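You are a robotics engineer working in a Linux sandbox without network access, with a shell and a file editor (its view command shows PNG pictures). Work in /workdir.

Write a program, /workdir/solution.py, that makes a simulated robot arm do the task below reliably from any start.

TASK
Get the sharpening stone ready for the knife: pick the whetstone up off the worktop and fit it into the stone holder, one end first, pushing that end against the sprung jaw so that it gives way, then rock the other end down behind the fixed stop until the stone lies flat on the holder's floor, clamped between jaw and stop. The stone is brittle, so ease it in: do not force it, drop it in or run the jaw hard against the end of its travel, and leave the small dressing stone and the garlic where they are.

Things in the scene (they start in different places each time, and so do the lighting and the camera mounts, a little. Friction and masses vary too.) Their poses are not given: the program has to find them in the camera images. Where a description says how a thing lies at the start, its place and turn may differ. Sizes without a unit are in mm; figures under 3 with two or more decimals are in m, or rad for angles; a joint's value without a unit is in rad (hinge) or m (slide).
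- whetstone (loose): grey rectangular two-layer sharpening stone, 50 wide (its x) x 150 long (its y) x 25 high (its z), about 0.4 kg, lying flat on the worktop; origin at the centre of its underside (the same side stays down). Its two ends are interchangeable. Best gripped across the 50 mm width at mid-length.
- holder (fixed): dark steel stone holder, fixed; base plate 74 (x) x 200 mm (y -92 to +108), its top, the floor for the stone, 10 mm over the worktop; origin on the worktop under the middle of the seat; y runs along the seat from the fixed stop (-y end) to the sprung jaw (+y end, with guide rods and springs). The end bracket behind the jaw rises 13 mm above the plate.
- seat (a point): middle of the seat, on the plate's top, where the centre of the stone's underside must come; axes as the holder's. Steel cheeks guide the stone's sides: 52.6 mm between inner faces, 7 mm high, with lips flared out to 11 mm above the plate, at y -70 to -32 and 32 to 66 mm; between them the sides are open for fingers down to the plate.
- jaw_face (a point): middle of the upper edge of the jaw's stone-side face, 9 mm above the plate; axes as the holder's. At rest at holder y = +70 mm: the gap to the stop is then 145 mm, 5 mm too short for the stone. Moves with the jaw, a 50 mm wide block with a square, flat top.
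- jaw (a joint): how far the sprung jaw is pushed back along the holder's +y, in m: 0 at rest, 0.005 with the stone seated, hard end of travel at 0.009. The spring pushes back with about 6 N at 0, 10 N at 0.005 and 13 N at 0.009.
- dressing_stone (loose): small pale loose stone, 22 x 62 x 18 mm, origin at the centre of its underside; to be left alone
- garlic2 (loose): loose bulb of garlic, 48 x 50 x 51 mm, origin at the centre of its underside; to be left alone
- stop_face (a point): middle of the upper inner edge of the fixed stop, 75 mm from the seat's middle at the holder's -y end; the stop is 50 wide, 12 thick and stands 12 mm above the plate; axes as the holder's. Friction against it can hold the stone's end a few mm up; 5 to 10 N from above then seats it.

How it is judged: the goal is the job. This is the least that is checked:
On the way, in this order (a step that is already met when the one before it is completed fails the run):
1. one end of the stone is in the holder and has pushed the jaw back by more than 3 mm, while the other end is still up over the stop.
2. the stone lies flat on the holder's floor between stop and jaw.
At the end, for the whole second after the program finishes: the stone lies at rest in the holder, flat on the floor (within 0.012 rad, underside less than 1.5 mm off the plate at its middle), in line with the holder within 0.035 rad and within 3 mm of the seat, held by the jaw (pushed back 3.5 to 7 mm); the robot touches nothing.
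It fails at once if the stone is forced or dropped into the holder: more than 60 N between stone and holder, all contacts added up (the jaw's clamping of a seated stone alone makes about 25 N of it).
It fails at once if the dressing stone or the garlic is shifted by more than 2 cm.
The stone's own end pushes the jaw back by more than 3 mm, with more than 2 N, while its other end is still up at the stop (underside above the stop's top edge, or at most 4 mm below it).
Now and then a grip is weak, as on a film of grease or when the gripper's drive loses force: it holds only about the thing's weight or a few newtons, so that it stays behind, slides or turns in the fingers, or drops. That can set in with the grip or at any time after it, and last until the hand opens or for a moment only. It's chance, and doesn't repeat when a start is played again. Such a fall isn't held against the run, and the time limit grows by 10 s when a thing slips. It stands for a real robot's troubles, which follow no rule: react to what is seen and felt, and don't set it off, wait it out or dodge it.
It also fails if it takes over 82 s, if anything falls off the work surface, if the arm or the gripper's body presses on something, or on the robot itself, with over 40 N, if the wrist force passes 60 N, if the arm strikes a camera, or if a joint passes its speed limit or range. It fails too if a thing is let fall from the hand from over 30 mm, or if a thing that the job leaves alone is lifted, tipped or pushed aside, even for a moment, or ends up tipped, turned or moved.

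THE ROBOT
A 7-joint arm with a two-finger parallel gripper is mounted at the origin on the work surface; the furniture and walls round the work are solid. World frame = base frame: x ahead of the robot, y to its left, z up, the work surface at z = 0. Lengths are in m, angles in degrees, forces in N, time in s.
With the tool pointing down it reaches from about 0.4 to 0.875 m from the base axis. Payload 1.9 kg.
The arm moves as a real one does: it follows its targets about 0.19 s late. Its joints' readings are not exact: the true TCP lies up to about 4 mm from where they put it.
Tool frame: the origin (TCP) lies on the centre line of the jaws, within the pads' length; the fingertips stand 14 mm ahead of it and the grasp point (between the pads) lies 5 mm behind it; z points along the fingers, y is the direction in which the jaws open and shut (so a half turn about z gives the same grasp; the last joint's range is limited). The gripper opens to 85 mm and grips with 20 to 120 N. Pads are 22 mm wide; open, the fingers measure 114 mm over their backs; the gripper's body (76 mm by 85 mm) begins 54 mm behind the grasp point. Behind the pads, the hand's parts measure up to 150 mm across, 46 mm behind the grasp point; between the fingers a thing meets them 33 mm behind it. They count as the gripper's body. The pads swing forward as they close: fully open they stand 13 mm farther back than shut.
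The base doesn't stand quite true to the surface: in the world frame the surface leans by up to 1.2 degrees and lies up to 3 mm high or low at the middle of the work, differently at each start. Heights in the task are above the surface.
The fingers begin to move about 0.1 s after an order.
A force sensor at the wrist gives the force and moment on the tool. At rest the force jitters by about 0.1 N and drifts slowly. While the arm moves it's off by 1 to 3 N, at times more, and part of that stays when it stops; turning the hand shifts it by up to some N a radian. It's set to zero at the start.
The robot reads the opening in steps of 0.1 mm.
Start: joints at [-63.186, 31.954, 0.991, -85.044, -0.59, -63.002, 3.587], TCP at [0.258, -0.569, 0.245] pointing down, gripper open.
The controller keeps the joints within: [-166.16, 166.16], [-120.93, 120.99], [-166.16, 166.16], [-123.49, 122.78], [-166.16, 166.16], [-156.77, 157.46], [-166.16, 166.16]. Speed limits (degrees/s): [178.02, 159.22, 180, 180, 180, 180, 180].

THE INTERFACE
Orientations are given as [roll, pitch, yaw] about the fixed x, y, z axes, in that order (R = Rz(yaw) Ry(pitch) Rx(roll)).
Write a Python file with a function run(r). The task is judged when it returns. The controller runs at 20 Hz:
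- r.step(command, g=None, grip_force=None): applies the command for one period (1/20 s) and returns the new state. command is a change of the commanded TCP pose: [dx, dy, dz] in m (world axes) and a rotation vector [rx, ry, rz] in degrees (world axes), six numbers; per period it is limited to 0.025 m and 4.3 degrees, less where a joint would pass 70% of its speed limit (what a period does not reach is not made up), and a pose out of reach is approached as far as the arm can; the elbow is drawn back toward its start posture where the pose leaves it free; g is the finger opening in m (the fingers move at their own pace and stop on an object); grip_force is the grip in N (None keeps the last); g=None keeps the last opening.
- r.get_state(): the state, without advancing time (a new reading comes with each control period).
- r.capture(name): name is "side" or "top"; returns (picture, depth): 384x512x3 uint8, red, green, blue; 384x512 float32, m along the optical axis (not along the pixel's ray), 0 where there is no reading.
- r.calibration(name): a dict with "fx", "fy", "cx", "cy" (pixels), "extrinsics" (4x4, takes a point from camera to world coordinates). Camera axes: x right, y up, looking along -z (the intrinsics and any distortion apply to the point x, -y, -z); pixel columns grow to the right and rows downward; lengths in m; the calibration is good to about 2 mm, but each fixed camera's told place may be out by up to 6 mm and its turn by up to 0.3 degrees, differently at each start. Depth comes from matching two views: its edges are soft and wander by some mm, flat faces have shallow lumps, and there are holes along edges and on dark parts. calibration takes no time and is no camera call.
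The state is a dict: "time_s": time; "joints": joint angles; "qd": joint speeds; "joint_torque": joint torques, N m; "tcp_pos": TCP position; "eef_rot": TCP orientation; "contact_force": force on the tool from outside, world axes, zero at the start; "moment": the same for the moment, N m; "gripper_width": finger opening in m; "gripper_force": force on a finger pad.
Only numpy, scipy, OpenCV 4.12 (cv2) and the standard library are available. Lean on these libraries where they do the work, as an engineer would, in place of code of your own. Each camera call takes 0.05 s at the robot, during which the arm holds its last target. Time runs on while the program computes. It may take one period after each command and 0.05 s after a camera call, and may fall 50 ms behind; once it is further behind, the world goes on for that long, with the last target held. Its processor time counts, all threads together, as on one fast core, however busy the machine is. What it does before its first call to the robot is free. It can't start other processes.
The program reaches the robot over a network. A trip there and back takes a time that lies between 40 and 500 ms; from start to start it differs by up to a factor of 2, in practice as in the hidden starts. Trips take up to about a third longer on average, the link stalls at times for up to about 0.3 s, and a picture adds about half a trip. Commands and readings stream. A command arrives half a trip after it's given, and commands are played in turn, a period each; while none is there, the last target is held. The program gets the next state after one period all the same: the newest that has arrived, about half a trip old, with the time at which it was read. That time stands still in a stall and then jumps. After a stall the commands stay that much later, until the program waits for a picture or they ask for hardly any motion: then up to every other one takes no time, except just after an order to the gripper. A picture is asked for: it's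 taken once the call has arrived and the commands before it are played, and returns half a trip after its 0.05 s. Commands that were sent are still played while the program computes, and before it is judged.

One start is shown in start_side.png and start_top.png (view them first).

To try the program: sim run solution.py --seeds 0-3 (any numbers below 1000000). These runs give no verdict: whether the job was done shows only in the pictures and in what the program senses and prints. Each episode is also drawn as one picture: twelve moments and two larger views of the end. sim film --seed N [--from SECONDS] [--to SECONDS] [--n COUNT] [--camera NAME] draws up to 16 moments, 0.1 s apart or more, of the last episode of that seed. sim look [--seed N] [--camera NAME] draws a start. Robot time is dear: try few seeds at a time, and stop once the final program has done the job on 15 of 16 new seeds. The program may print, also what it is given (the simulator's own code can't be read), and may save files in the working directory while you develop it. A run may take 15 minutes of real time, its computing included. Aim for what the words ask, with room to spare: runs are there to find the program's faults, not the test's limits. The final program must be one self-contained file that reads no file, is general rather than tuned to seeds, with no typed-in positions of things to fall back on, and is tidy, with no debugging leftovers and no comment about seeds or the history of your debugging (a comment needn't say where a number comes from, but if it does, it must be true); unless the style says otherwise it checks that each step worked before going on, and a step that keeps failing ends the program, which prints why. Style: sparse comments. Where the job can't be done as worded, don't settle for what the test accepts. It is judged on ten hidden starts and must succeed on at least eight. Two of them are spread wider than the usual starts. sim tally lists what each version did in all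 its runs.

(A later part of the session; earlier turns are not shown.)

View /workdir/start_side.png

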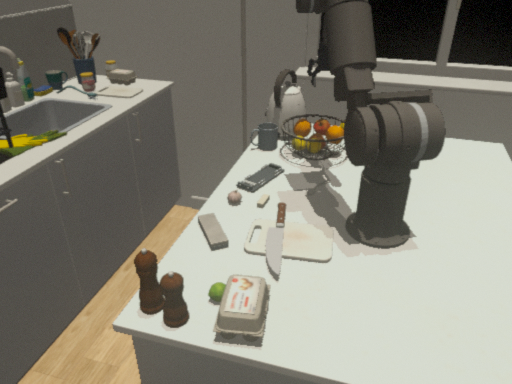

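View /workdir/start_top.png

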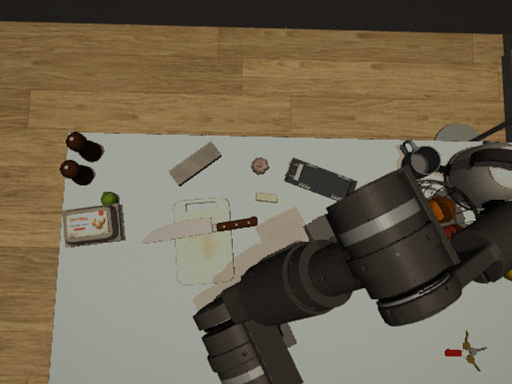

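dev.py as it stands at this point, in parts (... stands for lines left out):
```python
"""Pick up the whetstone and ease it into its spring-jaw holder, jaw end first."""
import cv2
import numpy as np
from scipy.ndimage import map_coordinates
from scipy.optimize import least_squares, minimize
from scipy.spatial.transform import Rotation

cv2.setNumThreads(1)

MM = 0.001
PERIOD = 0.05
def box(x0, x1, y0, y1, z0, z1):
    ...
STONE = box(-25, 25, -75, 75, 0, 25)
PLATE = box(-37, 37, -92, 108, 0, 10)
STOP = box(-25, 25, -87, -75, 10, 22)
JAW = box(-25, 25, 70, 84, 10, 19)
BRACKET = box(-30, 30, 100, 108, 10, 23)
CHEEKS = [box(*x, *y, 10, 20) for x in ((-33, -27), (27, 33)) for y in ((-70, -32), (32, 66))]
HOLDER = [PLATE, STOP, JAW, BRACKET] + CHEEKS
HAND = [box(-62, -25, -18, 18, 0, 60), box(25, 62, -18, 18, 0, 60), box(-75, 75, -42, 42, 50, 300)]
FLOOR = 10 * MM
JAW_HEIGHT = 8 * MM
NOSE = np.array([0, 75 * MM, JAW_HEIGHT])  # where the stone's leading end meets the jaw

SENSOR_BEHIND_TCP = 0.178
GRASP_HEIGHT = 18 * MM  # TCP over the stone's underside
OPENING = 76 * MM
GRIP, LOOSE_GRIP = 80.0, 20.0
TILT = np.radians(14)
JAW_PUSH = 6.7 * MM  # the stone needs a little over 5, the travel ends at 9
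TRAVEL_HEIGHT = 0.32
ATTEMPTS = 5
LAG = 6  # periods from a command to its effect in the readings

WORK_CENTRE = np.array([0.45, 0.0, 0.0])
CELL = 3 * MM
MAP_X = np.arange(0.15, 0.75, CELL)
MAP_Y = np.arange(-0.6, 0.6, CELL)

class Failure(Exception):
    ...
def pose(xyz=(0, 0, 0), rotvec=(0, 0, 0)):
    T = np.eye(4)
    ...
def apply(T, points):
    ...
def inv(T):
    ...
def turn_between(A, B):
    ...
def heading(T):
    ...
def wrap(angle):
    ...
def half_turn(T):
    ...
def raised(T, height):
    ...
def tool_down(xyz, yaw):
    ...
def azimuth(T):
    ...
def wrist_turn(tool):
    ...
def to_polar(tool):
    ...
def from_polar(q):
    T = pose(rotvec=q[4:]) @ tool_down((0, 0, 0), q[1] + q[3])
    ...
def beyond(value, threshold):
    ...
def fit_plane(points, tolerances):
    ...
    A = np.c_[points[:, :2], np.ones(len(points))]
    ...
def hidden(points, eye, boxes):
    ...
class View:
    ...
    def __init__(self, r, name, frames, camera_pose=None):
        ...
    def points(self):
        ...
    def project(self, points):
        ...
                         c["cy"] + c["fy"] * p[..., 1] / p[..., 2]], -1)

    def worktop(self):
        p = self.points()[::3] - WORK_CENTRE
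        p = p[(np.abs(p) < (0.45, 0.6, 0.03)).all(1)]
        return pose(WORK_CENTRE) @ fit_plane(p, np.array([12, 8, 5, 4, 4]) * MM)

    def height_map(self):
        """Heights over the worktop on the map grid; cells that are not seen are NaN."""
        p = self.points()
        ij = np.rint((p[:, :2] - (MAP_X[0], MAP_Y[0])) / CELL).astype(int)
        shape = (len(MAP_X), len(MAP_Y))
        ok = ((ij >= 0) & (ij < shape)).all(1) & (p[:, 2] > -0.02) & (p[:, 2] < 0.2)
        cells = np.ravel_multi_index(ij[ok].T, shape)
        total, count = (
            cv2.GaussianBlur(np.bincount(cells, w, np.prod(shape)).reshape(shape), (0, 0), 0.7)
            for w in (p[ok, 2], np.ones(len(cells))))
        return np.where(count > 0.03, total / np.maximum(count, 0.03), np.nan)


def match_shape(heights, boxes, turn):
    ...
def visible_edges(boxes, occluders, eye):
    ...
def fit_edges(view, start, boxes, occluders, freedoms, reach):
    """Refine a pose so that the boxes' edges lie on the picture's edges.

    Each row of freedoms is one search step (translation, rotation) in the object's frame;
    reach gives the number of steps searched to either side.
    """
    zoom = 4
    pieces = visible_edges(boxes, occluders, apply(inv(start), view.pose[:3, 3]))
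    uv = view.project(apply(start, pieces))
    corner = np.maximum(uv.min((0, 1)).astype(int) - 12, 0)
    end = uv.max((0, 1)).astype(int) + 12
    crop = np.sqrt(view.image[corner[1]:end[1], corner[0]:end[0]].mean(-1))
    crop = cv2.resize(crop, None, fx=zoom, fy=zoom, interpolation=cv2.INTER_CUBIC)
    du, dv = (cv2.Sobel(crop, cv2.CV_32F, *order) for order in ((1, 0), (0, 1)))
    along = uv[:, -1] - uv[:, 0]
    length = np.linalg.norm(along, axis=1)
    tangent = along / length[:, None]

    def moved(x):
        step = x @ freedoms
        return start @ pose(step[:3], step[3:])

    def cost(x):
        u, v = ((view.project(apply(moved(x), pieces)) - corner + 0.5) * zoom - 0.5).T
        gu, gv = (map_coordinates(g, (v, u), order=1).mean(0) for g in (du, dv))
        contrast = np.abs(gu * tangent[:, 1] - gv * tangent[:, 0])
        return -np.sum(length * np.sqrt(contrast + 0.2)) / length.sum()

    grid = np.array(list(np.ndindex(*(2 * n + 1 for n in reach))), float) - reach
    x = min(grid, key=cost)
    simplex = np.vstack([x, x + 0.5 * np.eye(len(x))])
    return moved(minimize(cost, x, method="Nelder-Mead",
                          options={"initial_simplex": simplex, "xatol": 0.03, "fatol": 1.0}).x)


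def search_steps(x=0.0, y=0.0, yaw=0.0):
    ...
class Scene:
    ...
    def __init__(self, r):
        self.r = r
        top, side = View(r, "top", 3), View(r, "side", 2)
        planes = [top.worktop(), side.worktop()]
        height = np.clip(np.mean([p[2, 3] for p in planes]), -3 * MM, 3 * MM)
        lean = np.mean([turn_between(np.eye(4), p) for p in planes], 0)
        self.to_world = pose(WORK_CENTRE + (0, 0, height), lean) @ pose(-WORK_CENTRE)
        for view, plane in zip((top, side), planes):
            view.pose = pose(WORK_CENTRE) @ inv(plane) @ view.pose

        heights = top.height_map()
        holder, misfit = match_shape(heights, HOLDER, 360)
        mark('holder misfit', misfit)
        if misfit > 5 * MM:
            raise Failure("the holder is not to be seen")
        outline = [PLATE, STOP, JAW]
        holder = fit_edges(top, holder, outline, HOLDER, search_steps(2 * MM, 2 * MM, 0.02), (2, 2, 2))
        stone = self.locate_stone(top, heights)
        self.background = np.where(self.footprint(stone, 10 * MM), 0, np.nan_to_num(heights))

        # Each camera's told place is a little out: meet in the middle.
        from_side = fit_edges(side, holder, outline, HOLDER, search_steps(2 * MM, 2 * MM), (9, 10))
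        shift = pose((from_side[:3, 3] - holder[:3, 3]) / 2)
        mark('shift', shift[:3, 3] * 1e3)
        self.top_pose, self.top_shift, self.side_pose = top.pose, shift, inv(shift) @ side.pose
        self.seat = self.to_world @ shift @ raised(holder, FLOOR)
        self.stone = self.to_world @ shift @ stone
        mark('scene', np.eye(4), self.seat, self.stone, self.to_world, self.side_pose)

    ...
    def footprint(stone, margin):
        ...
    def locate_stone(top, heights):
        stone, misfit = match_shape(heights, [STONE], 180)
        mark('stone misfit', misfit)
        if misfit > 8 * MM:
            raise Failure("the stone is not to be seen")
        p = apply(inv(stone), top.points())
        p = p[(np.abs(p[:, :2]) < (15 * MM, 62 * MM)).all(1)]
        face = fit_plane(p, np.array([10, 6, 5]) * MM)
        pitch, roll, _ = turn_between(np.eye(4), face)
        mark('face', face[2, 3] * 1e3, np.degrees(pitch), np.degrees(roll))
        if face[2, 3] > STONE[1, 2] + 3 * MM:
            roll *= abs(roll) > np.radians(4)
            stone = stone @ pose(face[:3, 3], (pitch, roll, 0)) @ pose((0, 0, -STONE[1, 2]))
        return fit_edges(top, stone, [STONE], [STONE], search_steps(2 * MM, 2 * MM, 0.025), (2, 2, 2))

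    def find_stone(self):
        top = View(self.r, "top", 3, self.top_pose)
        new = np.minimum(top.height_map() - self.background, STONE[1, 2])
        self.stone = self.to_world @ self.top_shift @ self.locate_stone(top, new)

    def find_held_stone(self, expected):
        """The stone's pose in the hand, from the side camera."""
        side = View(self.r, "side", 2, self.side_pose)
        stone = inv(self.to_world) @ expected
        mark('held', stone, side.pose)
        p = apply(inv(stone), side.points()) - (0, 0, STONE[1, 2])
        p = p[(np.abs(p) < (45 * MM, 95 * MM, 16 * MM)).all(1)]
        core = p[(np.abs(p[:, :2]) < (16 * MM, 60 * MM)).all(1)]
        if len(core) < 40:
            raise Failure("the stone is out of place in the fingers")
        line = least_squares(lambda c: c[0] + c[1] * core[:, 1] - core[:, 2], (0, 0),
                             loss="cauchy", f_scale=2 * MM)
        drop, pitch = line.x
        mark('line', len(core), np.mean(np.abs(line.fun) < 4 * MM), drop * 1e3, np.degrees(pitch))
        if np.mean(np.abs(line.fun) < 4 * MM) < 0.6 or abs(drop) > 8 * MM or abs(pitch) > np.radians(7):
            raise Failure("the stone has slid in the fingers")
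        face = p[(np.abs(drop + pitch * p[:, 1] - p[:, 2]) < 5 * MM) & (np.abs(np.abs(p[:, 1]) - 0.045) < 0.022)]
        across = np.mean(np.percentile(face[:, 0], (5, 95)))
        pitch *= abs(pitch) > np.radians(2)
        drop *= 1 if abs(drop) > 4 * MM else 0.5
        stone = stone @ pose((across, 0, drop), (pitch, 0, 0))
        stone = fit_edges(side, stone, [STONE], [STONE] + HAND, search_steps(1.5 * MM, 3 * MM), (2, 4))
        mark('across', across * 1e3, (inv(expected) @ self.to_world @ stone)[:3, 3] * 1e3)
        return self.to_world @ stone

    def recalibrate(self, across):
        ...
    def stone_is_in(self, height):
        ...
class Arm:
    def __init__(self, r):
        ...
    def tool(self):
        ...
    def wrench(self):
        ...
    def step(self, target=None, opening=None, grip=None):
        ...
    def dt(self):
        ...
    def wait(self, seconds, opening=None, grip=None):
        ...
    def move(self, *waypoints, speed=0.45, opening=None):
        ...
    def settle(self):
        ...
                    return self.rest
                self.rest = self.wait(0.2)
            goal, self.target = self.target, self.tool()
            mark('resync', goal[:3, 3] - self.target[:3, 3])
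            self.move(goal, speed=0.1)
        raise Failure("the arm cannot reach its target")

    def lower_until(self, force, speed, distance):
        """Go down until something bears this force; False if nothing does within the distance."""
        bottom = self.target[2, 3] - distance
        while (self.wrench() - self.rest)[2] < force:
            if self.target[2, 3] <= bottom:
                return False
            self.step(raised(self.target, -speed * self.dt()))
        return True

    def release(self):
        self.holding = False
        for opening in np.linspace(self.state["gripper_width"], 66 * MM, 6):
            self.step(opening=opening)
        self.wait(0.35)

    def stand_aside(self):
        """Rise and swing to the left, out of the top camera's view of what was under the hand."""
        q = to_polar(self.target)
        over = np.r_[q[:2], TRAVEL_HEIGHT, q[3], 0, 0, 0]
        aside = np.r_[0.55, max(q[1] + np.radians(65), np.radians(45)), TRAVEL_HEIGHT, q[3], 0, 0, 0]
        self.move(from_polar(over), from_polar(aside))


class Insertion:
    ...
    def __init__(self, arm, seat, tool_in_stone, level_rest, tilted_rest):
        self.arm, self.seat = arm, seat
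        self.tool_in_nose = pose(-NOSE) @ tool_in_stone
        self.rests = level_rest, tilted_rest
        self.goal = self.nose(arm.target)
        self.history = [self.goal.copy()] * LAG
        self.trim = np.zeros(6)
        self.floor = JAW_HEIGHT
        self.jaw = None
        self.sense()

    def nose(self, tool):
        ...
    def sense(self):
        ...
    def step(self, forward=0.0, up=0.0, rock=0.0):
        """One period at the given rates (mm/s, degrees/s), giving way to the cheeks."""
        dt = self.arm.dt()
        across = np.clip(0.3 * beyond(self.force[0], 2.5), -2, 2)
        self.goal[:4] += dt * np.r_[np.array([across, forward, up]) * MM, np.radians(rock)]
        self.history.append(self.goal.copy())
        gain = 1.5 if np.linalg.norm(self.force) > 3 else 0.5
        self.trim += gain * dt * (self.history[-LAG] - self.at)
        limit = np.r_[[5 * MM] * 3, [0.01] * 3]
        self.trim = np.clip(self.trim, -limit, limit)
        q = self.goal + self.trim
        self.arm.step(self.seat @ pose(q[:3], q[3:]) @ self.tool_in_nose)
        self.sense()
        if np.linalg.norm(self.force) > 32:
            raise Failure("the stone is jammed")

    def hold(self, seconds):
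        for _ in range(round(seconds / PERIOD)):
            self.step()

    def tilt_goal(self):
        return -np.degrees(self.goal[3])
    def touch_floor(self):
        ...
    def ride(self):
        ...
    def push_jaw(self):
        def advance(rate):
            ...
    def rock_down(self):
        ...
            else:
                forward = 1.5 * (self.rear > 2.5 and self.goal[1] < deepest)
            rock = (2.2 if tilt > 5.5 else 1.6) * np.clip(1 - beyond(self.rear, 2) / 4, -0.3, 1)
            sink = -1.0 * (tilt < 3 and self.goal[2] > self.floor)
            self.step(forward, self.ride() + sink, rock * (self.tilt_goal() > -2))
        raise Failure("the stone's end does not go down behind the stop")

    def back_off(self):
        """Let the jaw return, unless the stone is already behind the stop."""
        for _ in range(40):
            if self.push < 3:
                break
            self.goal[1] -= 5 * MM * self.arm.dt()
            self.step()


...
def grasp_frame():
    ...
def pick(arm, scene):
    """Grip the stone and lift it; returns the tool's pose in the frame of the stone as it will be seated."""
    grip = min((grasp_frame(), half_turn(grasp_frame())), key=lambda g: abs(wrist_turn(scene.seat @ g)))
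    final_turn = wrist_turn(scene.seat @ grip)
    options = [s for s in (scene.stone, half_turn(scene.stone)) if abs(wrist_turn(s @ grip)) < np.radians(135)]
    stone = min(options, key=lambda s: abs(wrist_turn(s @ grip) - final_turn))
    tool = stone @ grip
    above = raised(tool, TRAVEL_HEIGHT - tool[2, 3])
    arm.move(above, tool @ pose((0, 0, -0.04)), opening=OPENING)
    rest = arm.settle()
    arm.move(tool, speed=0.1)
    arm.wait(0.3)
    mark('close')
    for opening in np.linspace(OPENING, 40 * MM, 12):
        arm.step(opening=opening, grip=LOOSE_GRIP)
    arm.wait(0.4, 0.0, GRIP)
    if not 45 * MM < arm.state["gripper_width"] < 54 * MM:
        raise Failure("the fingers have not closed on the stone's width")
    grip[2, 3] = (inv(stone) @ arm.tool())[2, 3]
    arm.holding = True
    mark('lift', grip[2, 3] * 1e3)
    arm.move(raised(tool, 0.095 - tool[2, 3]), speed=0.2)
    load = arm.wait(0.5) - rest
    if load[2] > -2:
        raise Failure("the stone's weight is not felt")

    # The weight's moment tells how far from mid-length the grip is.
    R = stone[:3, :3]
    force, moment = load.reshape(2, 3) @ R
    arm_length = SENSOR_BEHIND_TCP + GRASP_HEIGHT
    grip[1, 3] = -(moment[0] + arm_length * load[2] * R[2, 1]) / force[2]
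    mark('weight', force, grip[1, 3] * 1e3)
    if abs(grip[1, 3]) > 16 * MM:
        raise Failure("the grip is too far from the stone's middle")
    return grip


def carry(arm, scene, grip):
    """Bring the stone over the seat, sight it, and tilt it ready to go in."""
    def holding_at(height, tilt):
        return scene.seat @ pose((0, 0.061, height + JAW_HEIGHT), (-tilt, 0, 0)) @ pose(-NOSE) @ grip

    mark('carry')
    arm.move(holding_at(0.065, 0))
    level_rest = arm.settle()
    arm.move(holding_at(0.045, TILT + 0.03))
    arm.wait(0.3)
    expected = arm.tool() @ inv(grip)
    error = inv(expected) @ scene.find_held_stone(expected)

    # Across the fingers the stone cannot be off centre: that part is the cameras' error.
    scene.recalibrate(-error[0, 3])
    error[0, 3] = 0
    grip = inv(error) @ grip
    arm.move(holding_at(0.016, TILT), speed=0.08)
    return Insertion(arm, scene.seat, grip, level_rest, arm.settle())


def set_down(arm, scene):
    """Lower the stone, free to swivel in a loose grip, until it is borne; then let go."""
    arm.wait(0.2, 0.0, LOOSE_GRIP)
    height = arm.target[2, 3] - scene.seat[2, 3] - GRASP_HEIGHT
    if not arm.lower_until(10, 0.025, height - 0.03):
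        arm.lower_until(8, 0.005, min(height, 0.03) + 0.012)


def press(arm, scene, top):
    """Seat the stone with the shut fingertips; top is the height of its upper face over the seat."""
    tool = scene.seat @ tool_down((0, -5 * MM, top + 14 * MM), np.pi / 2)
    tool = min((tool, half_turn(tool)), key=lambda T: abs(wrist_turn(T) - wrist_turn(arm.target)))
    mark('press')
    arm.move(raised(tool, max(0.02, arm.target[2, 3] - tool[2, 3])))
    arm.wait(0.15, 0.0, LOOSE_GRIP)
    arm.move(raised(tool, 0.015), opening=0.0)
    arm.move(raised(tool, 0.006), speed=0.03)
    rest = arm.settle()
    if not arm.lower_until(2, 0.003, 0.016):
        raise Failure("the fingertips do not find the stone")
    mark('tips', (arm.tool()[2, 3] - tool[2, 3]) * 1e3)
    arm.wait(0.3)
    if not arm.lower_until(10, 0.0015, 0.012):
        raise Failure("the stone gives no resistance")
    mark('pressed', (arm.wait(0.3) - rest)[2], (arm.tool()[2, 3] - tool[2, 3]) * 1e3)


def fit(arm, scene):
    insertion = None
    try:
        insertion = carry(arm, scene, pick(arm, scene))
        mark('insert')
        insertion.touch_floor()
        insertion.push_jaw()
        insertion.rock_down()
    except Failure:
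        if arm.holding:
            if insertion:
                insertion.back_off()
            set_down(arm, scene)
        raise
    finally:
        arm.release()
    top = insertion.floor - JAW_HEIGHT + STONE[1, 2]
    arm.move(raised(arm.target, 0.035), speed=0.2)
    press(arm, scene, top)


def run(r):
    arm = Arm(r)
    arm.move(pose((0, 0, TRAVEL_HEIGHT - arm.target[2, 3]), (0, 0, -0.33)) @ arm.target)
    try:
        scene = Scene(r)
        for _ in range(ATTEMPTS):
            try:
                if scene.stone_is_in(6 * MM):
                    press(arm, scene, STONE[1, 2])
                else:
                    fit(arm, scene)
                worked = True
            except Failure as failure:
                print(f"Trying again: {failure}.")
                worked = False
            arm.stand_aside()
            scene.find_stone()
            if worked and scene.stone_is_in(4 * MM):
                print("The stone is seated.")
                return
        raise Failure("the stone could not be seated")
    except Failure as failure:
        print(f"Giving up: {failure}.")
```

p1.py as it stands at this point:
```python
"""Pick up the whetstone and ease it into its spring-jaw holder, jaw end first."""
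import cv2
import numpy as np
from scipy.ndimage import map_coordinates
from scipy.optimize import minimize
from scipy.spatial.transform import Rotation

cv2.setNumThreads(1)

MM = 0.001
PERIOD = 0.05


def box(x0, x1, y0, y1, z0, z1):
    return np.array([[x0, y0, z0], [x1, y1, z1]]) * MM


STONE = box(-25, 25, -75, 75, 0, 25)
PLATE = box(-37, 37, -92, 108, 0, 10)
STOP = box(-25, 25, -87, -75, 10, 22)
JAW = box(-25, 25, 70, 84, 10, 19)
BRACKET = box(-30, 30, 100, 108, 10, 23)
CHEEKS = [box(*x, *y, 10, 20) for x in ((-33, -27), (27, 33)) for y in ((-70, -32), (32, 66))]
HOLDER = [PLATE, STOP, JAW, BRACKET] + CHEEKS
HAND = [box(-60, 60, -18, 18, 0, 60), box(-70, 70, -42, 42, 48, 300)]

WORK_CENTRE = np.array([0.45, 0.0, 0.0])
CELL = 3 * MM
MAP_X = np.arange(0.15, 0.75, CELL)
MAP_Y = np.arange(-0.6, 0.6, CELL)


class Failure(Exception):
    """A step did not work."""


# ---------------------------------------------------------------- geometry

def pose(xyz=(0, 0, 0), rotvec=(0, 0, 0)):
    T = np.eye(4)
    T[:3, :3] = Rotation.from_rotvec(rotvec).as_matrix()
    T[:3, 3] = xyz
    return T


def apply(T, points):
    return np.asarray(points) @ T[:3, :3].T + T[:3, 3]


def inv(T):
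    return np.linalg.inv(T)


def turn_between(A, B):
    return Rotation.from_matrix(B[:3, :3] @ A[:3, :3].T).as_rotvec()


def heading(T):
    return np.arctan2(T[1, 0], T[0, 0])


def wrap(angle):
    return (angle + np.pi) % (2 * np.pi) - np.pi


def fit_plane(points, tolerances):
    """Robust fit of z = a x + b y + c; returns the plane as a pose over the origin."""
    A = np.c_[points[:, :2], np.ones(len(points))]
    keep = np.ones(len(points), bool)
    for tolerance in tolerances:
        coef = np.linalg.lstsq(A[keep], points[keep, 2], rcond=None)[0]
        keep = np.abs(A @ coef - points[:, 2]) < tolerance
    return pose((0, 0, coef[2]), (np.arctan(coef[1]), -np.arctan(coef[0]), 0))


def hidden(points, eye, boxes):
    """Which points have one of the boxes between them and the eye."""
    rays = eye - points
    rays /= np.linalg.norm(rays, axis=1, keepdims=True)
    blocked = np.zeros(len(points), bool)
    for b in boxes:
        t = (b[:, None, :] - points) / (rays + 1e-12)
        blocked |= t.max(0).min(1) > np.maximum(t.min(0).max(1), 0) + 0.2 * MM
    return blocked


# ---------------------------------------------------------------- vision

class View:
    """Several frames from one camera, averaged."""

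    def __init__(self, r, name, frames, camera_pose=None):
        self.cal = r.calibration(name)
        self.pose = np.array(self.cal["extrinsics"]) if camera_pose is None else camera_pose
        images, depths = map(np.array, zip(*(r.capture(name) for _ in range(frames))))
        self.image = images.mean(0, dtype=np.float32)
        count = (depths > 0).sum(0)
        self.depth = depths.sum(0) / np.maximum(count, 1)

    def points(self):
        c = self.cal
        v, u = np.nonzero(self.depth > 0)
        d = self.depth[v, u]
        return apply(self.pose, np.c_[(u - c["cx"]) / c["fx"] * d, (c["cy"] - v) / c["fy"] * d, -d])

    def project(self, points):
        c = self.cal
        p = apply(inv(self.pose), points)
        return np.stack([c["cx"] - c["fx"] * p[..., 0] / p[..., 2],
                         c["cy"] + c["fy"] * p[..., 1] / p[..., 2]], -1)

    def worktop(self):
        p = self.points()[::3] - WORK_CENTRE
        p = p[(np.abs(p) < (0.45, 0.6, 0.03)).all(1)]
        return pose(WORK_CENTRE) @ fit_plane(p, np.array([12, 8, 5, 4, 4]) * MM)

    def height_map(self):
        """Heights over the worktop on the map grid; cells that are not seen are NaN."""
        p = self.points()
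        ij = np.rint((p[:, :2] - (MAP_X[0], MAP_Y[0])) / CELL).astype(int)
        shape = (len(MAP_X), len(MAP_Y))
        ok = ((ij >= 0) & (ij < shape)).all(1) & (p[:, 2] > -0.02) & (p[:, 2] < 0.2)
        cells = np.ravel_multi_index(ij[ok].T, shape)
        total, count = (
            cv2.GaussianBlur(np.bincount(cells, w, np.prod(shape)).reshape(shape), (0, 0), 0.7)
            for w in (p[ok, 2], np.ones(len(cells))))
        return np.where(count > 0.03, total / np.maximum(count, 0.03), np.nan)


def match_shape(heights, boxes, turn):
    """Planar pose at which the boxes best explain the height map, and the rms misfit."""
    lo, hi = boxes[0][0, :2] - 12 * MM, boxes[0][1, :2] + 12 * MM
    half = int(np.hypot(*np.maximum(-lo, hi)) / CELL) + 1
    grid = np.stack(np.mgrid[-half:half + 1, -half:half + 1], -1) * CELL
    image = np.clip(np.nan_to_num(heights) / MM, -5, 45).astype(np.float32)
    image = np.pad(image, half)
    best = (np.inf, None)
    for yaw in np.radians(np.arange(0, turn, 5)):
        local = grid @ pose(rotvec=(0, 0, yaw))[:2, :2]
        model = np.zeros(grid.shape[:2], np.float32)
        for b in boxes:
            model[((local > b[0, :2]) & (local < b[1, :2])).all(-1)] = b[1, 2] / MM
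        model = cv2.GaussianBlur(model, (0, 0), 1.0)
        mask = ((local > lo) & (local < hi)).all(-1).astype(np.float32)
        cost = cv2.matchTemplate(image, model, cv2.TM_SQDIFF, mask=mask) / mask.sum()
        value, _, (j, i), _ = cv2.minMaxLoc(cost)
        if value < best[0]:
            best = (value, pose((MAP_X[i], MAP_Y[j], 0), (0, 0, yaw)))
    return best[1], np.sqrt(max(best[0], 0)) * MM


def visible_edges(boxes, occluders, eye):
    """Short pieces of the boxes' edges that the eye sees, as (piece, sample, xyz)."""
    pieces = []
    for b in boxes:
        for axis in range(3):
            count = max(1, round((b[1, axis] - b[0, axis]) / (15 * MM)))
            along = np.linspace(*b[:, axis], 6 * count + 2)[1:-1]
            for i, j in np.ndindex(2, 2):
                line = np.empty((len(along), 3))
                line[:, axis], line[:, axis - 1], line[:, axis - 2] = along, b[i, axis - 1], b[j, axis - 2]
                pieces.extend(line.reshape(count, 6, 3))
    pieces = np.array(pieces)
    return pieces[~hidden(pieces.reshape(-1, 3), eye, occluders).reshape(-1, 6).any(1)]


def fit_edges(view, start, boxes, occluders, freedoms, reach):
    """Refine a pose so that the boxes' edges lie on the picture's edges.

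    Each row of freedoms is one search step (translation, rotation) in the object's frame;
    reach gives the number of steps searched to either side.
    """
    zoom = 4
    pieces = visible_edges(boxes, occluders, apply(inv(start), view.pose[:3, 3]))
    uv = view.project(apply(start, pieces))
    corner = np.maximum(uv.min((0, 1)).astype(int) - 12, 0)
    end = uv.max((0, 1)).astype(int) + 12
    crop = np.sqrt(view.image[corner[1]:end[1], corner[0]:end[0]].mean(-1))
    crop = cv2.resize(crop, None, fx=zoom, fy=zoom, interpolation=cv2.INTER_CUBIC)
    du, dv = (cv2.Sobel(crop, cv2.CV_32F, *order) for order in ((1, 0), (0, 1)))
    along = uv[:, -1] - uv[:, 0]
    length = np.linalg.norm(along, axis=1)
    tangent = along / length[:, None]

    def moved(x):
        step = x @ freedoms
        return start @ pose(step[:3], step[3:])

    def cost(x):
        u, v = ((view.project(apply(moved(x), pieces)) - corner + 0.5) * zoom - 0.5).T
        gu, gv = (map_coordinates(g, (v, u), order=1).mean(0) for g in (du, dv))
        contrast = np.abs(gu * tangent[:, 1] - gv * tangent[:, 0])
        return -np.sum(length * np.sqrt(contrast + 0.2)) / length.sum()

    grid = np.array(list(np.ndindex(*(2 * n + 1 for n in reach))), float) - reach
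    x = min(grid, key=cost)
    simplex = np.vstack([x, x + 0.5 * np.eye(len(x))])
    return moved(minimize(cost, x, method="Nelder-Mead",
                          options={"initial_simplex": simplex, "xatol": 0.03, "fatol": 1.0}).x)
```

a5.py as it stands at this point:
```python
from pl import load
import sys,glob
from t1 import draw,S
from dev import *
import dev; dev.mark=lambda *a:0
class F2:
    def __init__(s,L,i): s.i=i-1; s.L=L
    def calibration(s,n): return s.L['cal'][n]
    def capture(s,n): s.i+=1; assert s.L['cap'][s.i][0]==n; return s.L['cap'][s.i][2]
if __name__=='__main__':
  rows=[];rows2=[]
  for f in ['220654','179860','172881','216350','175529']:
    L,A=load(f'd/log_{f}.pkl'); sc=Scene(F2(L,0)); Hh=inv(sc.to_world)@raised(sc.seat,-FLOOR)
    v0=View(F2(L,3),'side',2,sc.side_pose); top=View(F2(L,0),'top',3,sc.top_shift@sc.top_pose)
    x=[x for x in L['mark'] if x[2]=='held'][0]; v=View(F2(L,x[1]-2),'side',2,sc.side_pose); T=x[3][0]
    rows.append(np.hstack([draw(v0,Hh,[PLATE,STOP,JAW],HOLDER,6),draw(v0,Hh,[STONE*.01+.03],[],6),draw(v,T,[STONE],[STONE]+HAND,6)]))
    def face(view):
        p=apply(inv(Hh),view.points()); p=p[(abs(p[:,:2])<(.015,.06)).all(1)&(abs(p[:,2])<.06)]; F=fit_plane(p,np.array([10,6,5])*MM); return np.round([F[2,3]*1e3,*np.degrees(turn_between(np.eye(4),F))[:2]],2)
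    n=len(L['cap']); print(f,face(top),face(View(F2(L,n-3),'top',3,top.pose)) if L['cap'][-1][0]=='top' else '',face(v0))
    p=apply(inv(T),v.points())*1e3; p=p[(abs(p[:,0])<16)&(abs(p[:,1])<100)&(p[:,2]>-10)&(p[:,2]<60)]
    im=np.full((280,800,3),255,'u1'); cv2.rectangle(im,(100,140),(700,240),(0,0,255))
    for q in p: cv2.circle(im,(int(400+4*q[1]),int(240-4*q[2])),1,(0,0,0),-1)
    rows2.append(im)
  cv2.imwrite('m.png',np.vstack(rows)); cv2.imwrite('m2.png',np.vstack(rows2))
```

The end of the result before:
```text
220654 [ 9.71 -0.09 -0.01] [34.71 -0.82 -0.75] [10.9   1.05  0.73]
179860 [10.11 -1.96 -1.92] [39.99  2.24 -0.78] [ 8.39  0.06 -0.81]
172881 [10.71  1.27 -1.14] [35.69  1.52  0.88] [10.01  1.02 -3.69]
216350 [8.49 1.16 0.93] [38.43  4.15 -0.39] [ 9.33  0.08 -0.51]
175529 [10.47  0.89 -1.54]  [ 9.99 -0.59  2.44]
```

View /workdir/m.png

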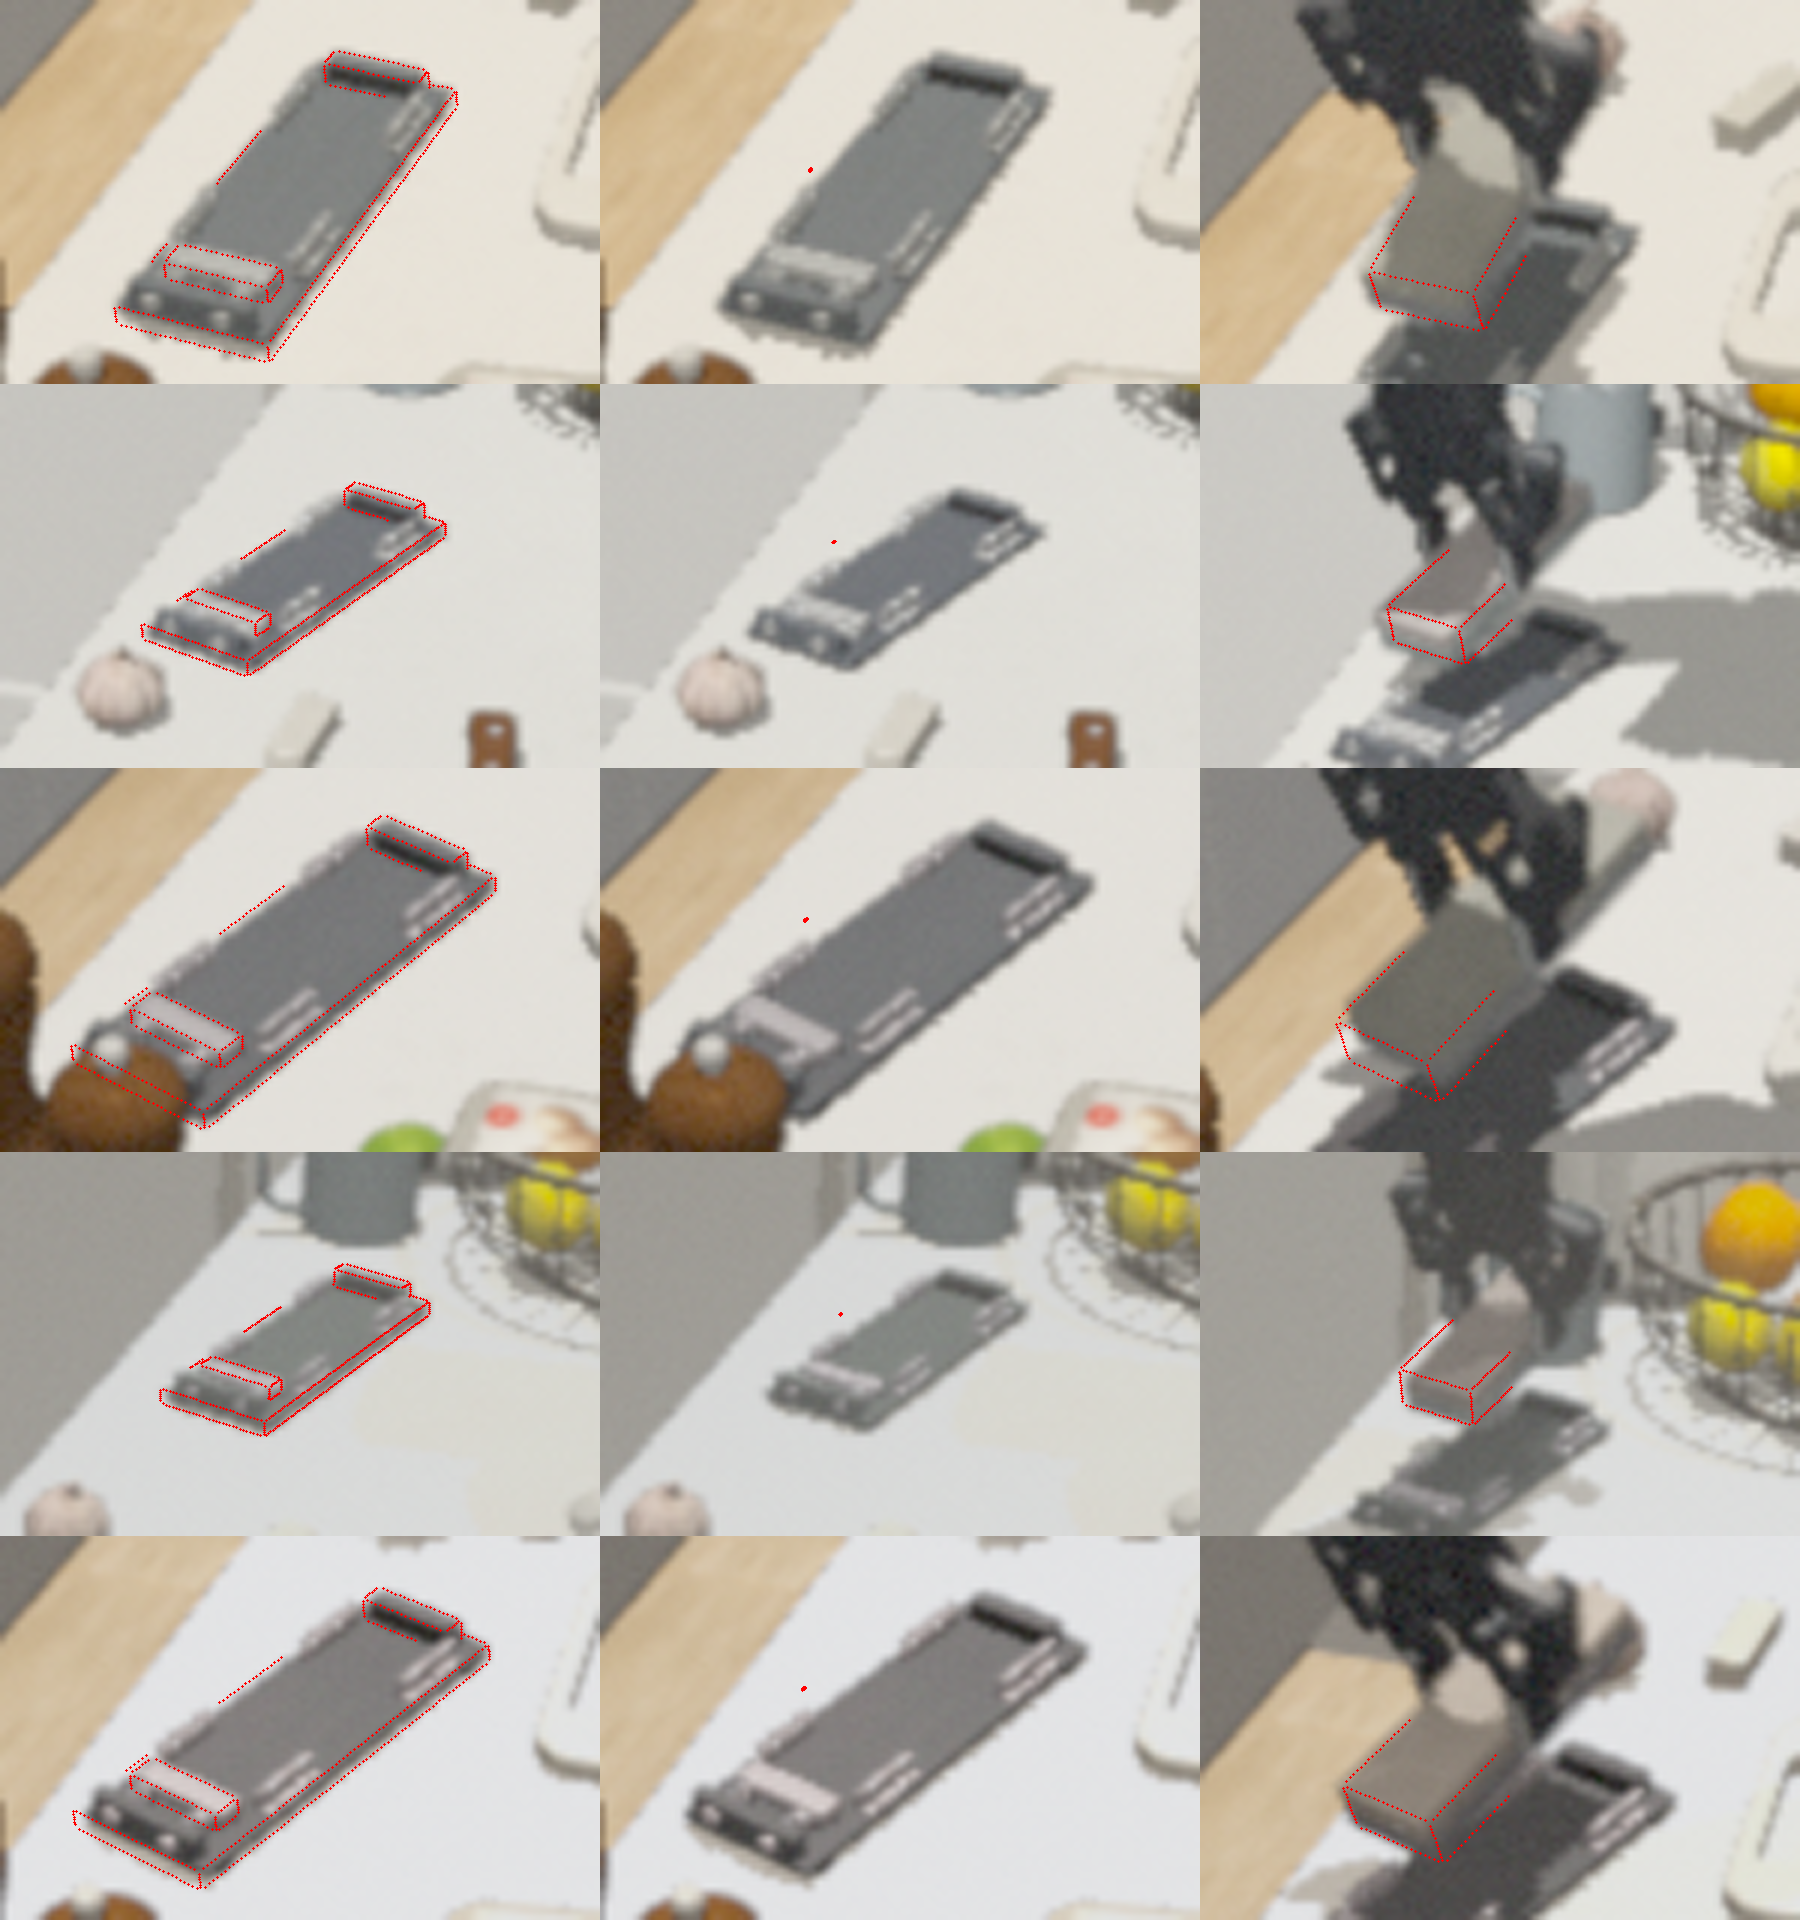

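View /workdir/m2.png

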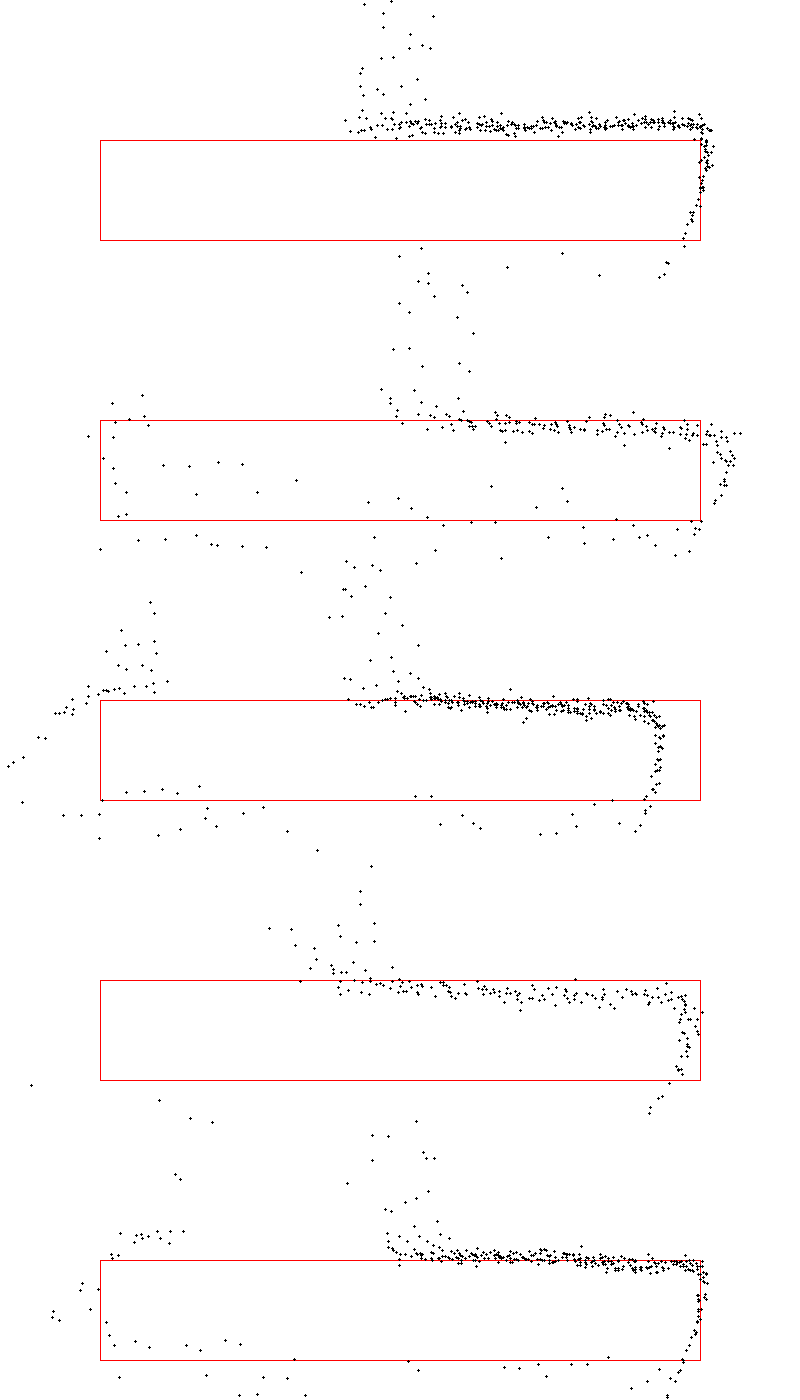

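```bash
cd /workdir; python3 - <<'E'
s=open('dev.py').read()
def between(a,b,new):
    global s
    i=s.index(a); j=s.index(b,i) if b else len(s); s=s[:i]+new+s[j:]
def rep(a,b):
    global s
    assert a in s,a
    s=s.replace(a,b)
rep("GRIP, LOOSE_GRIP = 80.0, 20.0","GRIP, LOOSE_GRIP = 70.0, 20.0")
rep("JAW_PUSH = 6.7 * MM  # the stone needs a little over 5, the travel ends at 9","JAW_SEATED, JAW_PUSH = 5.2 * MM, 6.8 * MM  # the jaw's travel ends at 9 mm")
rep("crop = np.sqrt(view.image[corner[1]:end[1], corner[0]:end[0]].mean(-1))","crop = 16 * (view.image[corner[1]:end[1], corner[0]:end[0]].mean(-1) / 255) ** GAMMA")
rep("ATTEMPTS = 5","ATTEMPTS = 5\nGAMMA = 1.0")
rep('''    def height_map(self):''','''    def top_face(self, T):
        """The plane seen over the middle of a stone-sized footprint at T, in T's frame."""
        p = apply(inv(T), self.points())
        return fit_plane(p[(np.abs(p) < (15 * MM, 62 * MM, 0.1)).all(1)], np.array([10, 6, 5]) * MM)

    def height_map(self):''')
between("        p = apply(inv(stone), top.points())","        pitch, roll","        face = top.top_face(stone)\n")
rep("        stone = self.locate_stone(top, heights)\n","""        stone = self.locate_stone(top, heights)
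        floor = top.top_face(raised(holder, FLOOR))
        self.lumps = pose(floor[:3, 3], turn_between(np.eye(4), floor) * (1, 0, 0))
""")
rep("""        self.stone = self.to_world @ self.top_shift @ self.locate_stone(top, new)
""","""        self.stone = self.to_world @ self.top_shift @ self.locate_stone(top, new)
        in_seat = inv(self.seat) @ self.stone
        if np.linalg.norm(in_seat[:2, 3]) < 25 * MM:  # the depth has the same lumps here as on the bare floor
            self.stone = self.seat @ inv(self.lumps) @ in_seat
""")
between("    def find_held_stone","# ------",'''    def sight_held_stone(self, expected):
        """Check the stone's place in the hand, and use it to take out the cameras' error at the seat."""
        side = View(self.r, "side", 2, self.side_pose)
        stone = inv(self.to_world) @ expected
        mark('held', stone, side.pose, self.seat)
        p = apply(inv(stone), side.points()) - (0, 0, STONE[1, 2])
        p = p[(np.abs(p) < (45 * MM, 60 * MM, 16 * MM)).all(1) & (np.abs(p[:, 1]) > 15 * MM)]
        heights = p[np.abs(p[:, 0]) < 16 * MM, 2]
        mark('top', len(heights), np.percentile(heights, (25, 50, 75)) * 1e3 if len(heights) else 0)
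        if len(heights) < 25 or np.abs(np.percentile(heights, (30, 70))).max() > 9 * MM:
            raise Failure("the stone has slid in the fingers")
        across = np.mean(np.percentile(p[np.abs(p[:, 2] - np.median(heights)) < 5 * MM, 0], (5, 95)))
        found = fit_edges(side, stone @ pose((across, 0, 0)), [STONE], [STONE] + HAND,
                          search_steps(1.5 * MM, 3 * MM), (3, 4))
        x, y, _ = (inv(stone) @ found)[:3, 3]
        mark('across', across * 1e3, x * 1e3, y * 1e3)
        shift = pose(self.seat[:3, :3] @ (-x, -y, 0))
        self.to_world, self.seat = shift @ self.to_world, shift @ self.seat

    def stone_is_in(self, stop_end_height):
        """Whether the stone lies between stop and jaw, its stop end no higher than this."""
        T = inv(self.seat) @ self.stone
        rear, front = sorted(apply(T, [(0, -75 * MM, 0), (0, 75 * MM, 0)]), key=lambda p: p[1])
        mark('seat error', T[:3, 3] * 1e3, rear * 1e3, front * 1e3)
        offsets = np.abs([rear[0], front[0], T[1, 3], front[2]])
        return offsets.max() < 5.5 * MM and abs(rear[2]) < stop_end_height


''')
between("    def lower_until","    def stand_aside",'''    def load(self):
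        """Force on the tool and its moment about the TCP, over the resting wrench, in the tool's frame."""
        force, moment = (self.wrench() - self.rest).reshape(2, 3) @ self.tool()[:3, :3]
        return force, moment + np.cross((0, 0, -SENSOR_BEHIND_TCP), force)

    def bearing(self):
        return (self.wrench() - self.rest)[2]

    def lower_until(self, done, speed, distance):
        """Go straight down; False if the distance is used up first."""
        bottom = self.target[2, 3] - distance
        while not done():
            if self.target[2, 3] <= bottom:
                return False
            self.step(raised(self.target, -speed * self.dt()))
        return True

    def ease_grip(self, opening):
        """Open slowly: a grip that lets go at once jolts the stone against what it lies on."""
        for g in np.arange(self.state["gripper_width"], opening, 0.15 * MM):
            self.step(opening=g)

    def release(self):
        """Let go and lift the fingers clear."""
        if self.holding:
            self.holding = False
            self.ease_grip(50.5 * MM)
        self.wait(0.4, OPENING)
        self.move(raised(self.target, 0.035), speed=0.08)

''')
rep('''        gain = 1.5 if np.linalg.norm(self.force) > 3 else 0.5
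''','''        gain = 0.4 if self.jaw is None else np.array([0.7, 1.5, 1.2, 1.2, 0.7, 0.7])
''')
between("    def hold(self","    def back_off",'''    def hold(self, periods):
        """Stay put; returns the mean force and the mean sideways cue."""
        felt = []
        for _ in range(periods):
            self.step()
            felt.append(np.r_[self.force, self.sideways])
        return np.mean(felt, 0)

    def tilt_goal(self):
        return -np.degrees(self.goal[3])

    def touch_floor(self):
        """Lower the nose between the cheeks, stepping aside from whatever is met before the floor."""
        for _ in range(6):
            while abs(self.force[0]) < 1.5 and self.force[2] < 2:
                if self.at[2] < JAW_HEIGHT - 10 * MM:
                    raise Failure("the holder's floor is not where it should be")
                self.step(up=-4, rock=-0.1)
            x, y, z = self.at[:3]
            height = z - JAW_HEIGHT
            self.goal[2] = z + 1.2 * MM
            across, _, load, sideways = self.hold(4)
            mark('touch', height * 1e3, x * 1e3, across, load, sideways)
            if abs(across) > 0.45 * load:
                self.goal[0] = x + np.sign(across) * np.clip(0.5 * height - 2 * MM, 1.3 * MM, 3 * MM)
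                self.goal[2] = z
            elif height < 5.5 * MM:
                return
            elif abs(sideways) > 0.45 * load:
                self.goal[:3] = x + np.sign(sideways) * 4 * MM, y - 1.5 * MM, z + 2.5 * MM
            elif y > 55 * MM:
                self.goal[1:3] = y - 6 * MM, z + 2.5 * MM
            else:
                break
            for _ in range(20):
                self.step()
                if abs(self.force[0]) < 1 and self.force[2] < 1 and abs(self.at[0] - self.goal[0]) < 1 * MM:
                    break
        raise Failure("the stone's end does not get down between the cheeks")

    def ride(self):
        """Upward rate that keeps the nose off the floor; the jaw's friction does not count."""
        return np.clip(0.4 * (self.front - 3 - 0.45 * self.push), 0, 2)

    def push_jaw(self):
        def advance(rate):
            self.step(rate, self.ride() * (self.jaw is not None), 1.6 * (self.tilt_goal() > 6.5))

        for _ in range(20):
            if self.force[2] < 4:
                break
            advance(0)
        while self.push - 0.8 * max(self.force[2], 0) < 3:
            if self.at[1] > 82 * MM:
                raise Failure("the jaw is not felt")
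            advance(5)
        self.jaw = self.at[1] + 0.3 * MM
        mark('jaw', self.jaw * 1e3, np.degrees(self.tilt), self.at[0] * 1e3)
        while self.goal[1] < self.jaw + JAW_PUSH and self.push < 15:
            advance(4)
        for _ in range(20):
            if self.at[1] > self.jaw + JAW_PUSH - 0.8 * MM or self.push > 15:
                break
            advance(0)
        mark('pushed', self.push, np.degrees(self.tilt))
        if self.push < 7:
            raise Failure("the stone slides in the fingers instead of pushing the jaw")

    def rock_past_stop(self):
        blocked = 0
        while np.degrees(self.tilt) > 2.5:
            if self.push < 4.5:
                raise Failure("the jaw has pushed the stone back in the fingers")
            blocked += self.rear > 3
            if blocked > 60 or self.tilt_goal() < 0:
                raise Failure("the stone's end does not go down behind the stop")
            if self.push - 0.5 * max(self.rear, 0) > 14.5:
                forward = -2.0
            else:
                on_stop = self.rear - abs(self.force[0]) > 2.5
                forward = 1.5 * (on_stop and self.goal[1] < self.jaw + JAW_PUSH + 1.3 * MM)
            rock = (2.2 if self.tilt_goal() > 5.5 else 1.6) * np.clip(1 - beyond(self.rear, 2) / 5, 0, 1)
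            self.step(forward, self.ride(), rock)
        mark('past', blocked, self.push, (self.at[1] - self.jaw) * 1e3, self.at[0] * 1e3)

    def lay_flat(self):
        """Rock on down to the floor while letting the jaw bring the stone up against the stop."""
        def ease(rock):
            self.step(-2.5 * (self.goal[1] > self.jaw + JAW_SEATED and self.push > 7), 0, rock)

        while self.rear - 0.6 * abs(self.force[0]) < 3 and self.force[2] < 14 and self.tilt_goal() > -1:
            ease(1.6 if self.tilt_goal() > 1.2 else 0.9)
        self.goal[3] = self.at[3]
        for _ in range(15):
            if self.push < 7 or self.at[1] < self.jaw + JAW_SEATED + 0.7 * MM:
                break
            ease(0)
        mark('down', np.degrees(self.tilt), (self.at[1] - self.jaw) * 1e3, self.at[0] * 1e3, self.force, self.rear)

''')
rep("        self.floor = JAW_HEIGHT\n","")
between("    mark('close')","    if load[2] > -2",'''    mark('close')
    # The pads swing forward as they close, so the firm grip waits until the stone is in the air.
    for opening in np.linspace(OPENING, 44 * MM, 14):
        arm.step(opening=opening, grip=LOOSE_GRIP)
    arm.wait(0.3, 0.0)
    if not 46 * MM < arm.state["gripper_width"] < 54 * MM:
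        raise Failure("the fingers have not closed on the stone's width")
    grip[2, 3] = (inv(stone) @ arm.tool())[2, 3]
    arm.holding = True
    mark('lift', grip[2, 3] * 1e3, arm.state["gripper_width"] * 1e3)
    arm.move(raised(tool, 0.095 - tool[2, 3]), speed=0.17)
    load = arm.wait(0.65, grip=GRIP) - rest
''')
rep("-(moment[0] + arm_length * load[2] * R[2, 1]) / force[2]","(arm_length * load[2] * R[2, 1] - moment[0]) / force[2]")
between("    expected = arm.tool() @ inv(grip)","    arm.move(holding_at(0.016","    scene.sight_held_stone(arm.tool() @ inv(grip))\n")
rep("(0, 0.061,","(0, 0.060,")
between("def set_down","def run(r)",'''def set_down(arm, scene):
    """Lower the stone, free to swivel in a loose grip, until both its ends are borne."""
    def borne():
        force, moment = arm.load()
        return -force[2] - abs(moment[1]) / 0.075 > 3 or arm.bearing() > 16

    mark('set down')
    arm.step(grip=LOOSE_GRIP)
    arm.ease_grip(49.6 * MM)
    height = arm.target[2, 3] - scene.seat[2, 3] - GRASP_HEIGHT
    if not arm.lower_until(lambda: arm.bearing() > 10, 0.025, height - 0.027):
        arm.lower_until(borne, 0.0035, min(height, 0.027) + 0.012)


def press(arm, scene):
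    """Seat the stone with the shut fingertips."""
    tool = scene.seat @ tool_down((0, -8 * MM, STONE[1, 2] + 14 * MM), np.pi / 2)
    tool = min((tool, half_turn(tool)), key=lambda T: abs(wrist_turn(T) - wrist_turn(arm.target)))
    mark('press')
    arm.step(opening=0.0, grip=LOOSE_GRIP)
    arm.move(raised(tool, max(0.022, arm.target[2, 3] - tool[2, 3])), raised(tool, 0.016))
    arm.move(raised(tool, 0.008), speed=0.025)
    arm.settle()
    if not arm.lower_until(lambda: arm.bearing() > 1.5, 0.0028, 0.018):
        raise Failure("the fingertips do not find the stone")
    mark('tips', (arm.tool()[2, 3] - tool[2, 3]) * 1e3)
    arm.wait(0.3)
    if not arm.lower_until(lambda: arm.bearing() > 11, 0.0015, 0.012):
        raise Failure("the stone gives no resistance")
    mark('pressed', (arm.wait(0.3) - arm.rest)[2], (arm.tool()[2, 3] - tool[2, 3]) * 1e3)


def fit(arm, scene):
    insertion = None
    try:
        insertion = carry(arm, scene, pick(arm, scene))
        mark('insert')
        insertion.touch_floor()
        insertion.push_jaw()
        insertion.rock_past_stop()
        insertion.lay_flat()
    except Failure as failure:
        mark('FAIL ' + str(failure))
        if arm.holding:
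            if insertion:
                insertion.back_off()
            set_down(arm, scene)
        raise
    finally:
        mark('release')
        arm.release()


''')
rep('''                if scene.stone_is_in(6 * MM):
                    press(arm, scene, STONE[1, 2])
                else:
                    fit(arm, scene)
''','''                if not scene.stone_is_in(9 * MM):
                    fit(arm, scene)
                press(arm, scene)
''')
rep("import least_squares, minimize","import minimize")
open('dev.py','w').write(s)
E
cat > a6.py <<'E'
from a5 import *
for gam in (.5,1,1.5,2.2):
  dev.GAMMA=gam; out=[]
  for f in ['220654','179860','172881','216350','175529']:
    L,A=load(f'd/log_{f}.pkl'); sc=Scene(F2(L,0)); Hh=inv(sc.to_world)@raised(sc.seat,-FLOOR); st=inv(sc.to_world)@sc.stone
    v0=View(F2(L,3),'side',2,sc.side_pose)
    s2=fit_edges(v0,st,[STONE],[STONE],search_steps(2*MM,2*MM),(6,6))
    d=(s2[:3,3]-st[:3,3])/1-sc.top_shift[:3,3]*0
    x=[x for x in L['mark'] if x[2]=='held'][0]; m=[x for x in L['mark'] if x[2]=='scene'][0][3]
    sc.r=F2(L,x[1]-2); old=sc.seat.copy(); sc.sight_held_stone(m[3]@x[3][0])
    out.append(np.r_[d[:2]*1e3,(inv(m[1])@sc.seat)[:2,3]*1e3,np.degrees(heading(sc.seat))])
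  print(gam); print(np.round(out,1))
E
python3 a6.py
```

```text
0.5
[[  0.8   1.1  -3.2  -1.4  -3.7]
 [ -1.7   1.5  -2.4  -8.8 -18. ]
 [ -5.   -1.   -1.9   8.7 -13.6]
 [ -6.7   0.6   6.3  -3.2 -13.4]
 [  0.3   0.1  -2.6  -1.2 -18.7]]
1
[[  1.1   1.3  -3.2  -1.6  -3.7]
 [ -2.7  -1.9  -2.3  -9.2 -17.9]
 [ -5.   -1.   -2.2   8.5 -13.8]
 [ -6.7   0.6   6.   -3.2 -13.4]
 [  0.1   0.3  -3.5  -1.4 -18.6]]
1.5
[[  0.6   0.3  -3.3  -1.8  -3.7]
 [ -2.7  -1.9  -2.5  -9.1 -17.9]
 [ -5.   -1.3  -2.6   8.6 -13.7]
 [ -6.7   0.4   5.8  -3.3 -13.4]
 [  0.    0.2  -3.5  -1.7 -18.6]]
2.2
[[  0.2  -0.7  -3.5  -2.   -3.7]
 [ -3.1  -3.2  -2.8  -9.3 -18. ]
 [ -5.1  -1.7  -4.4   9.1 -13.7]
 [ -7.5   2.3   5.3  -3.4 -13.4]
 [ -0.4  -1.2  -3.8  -2.  -18.6]]
```

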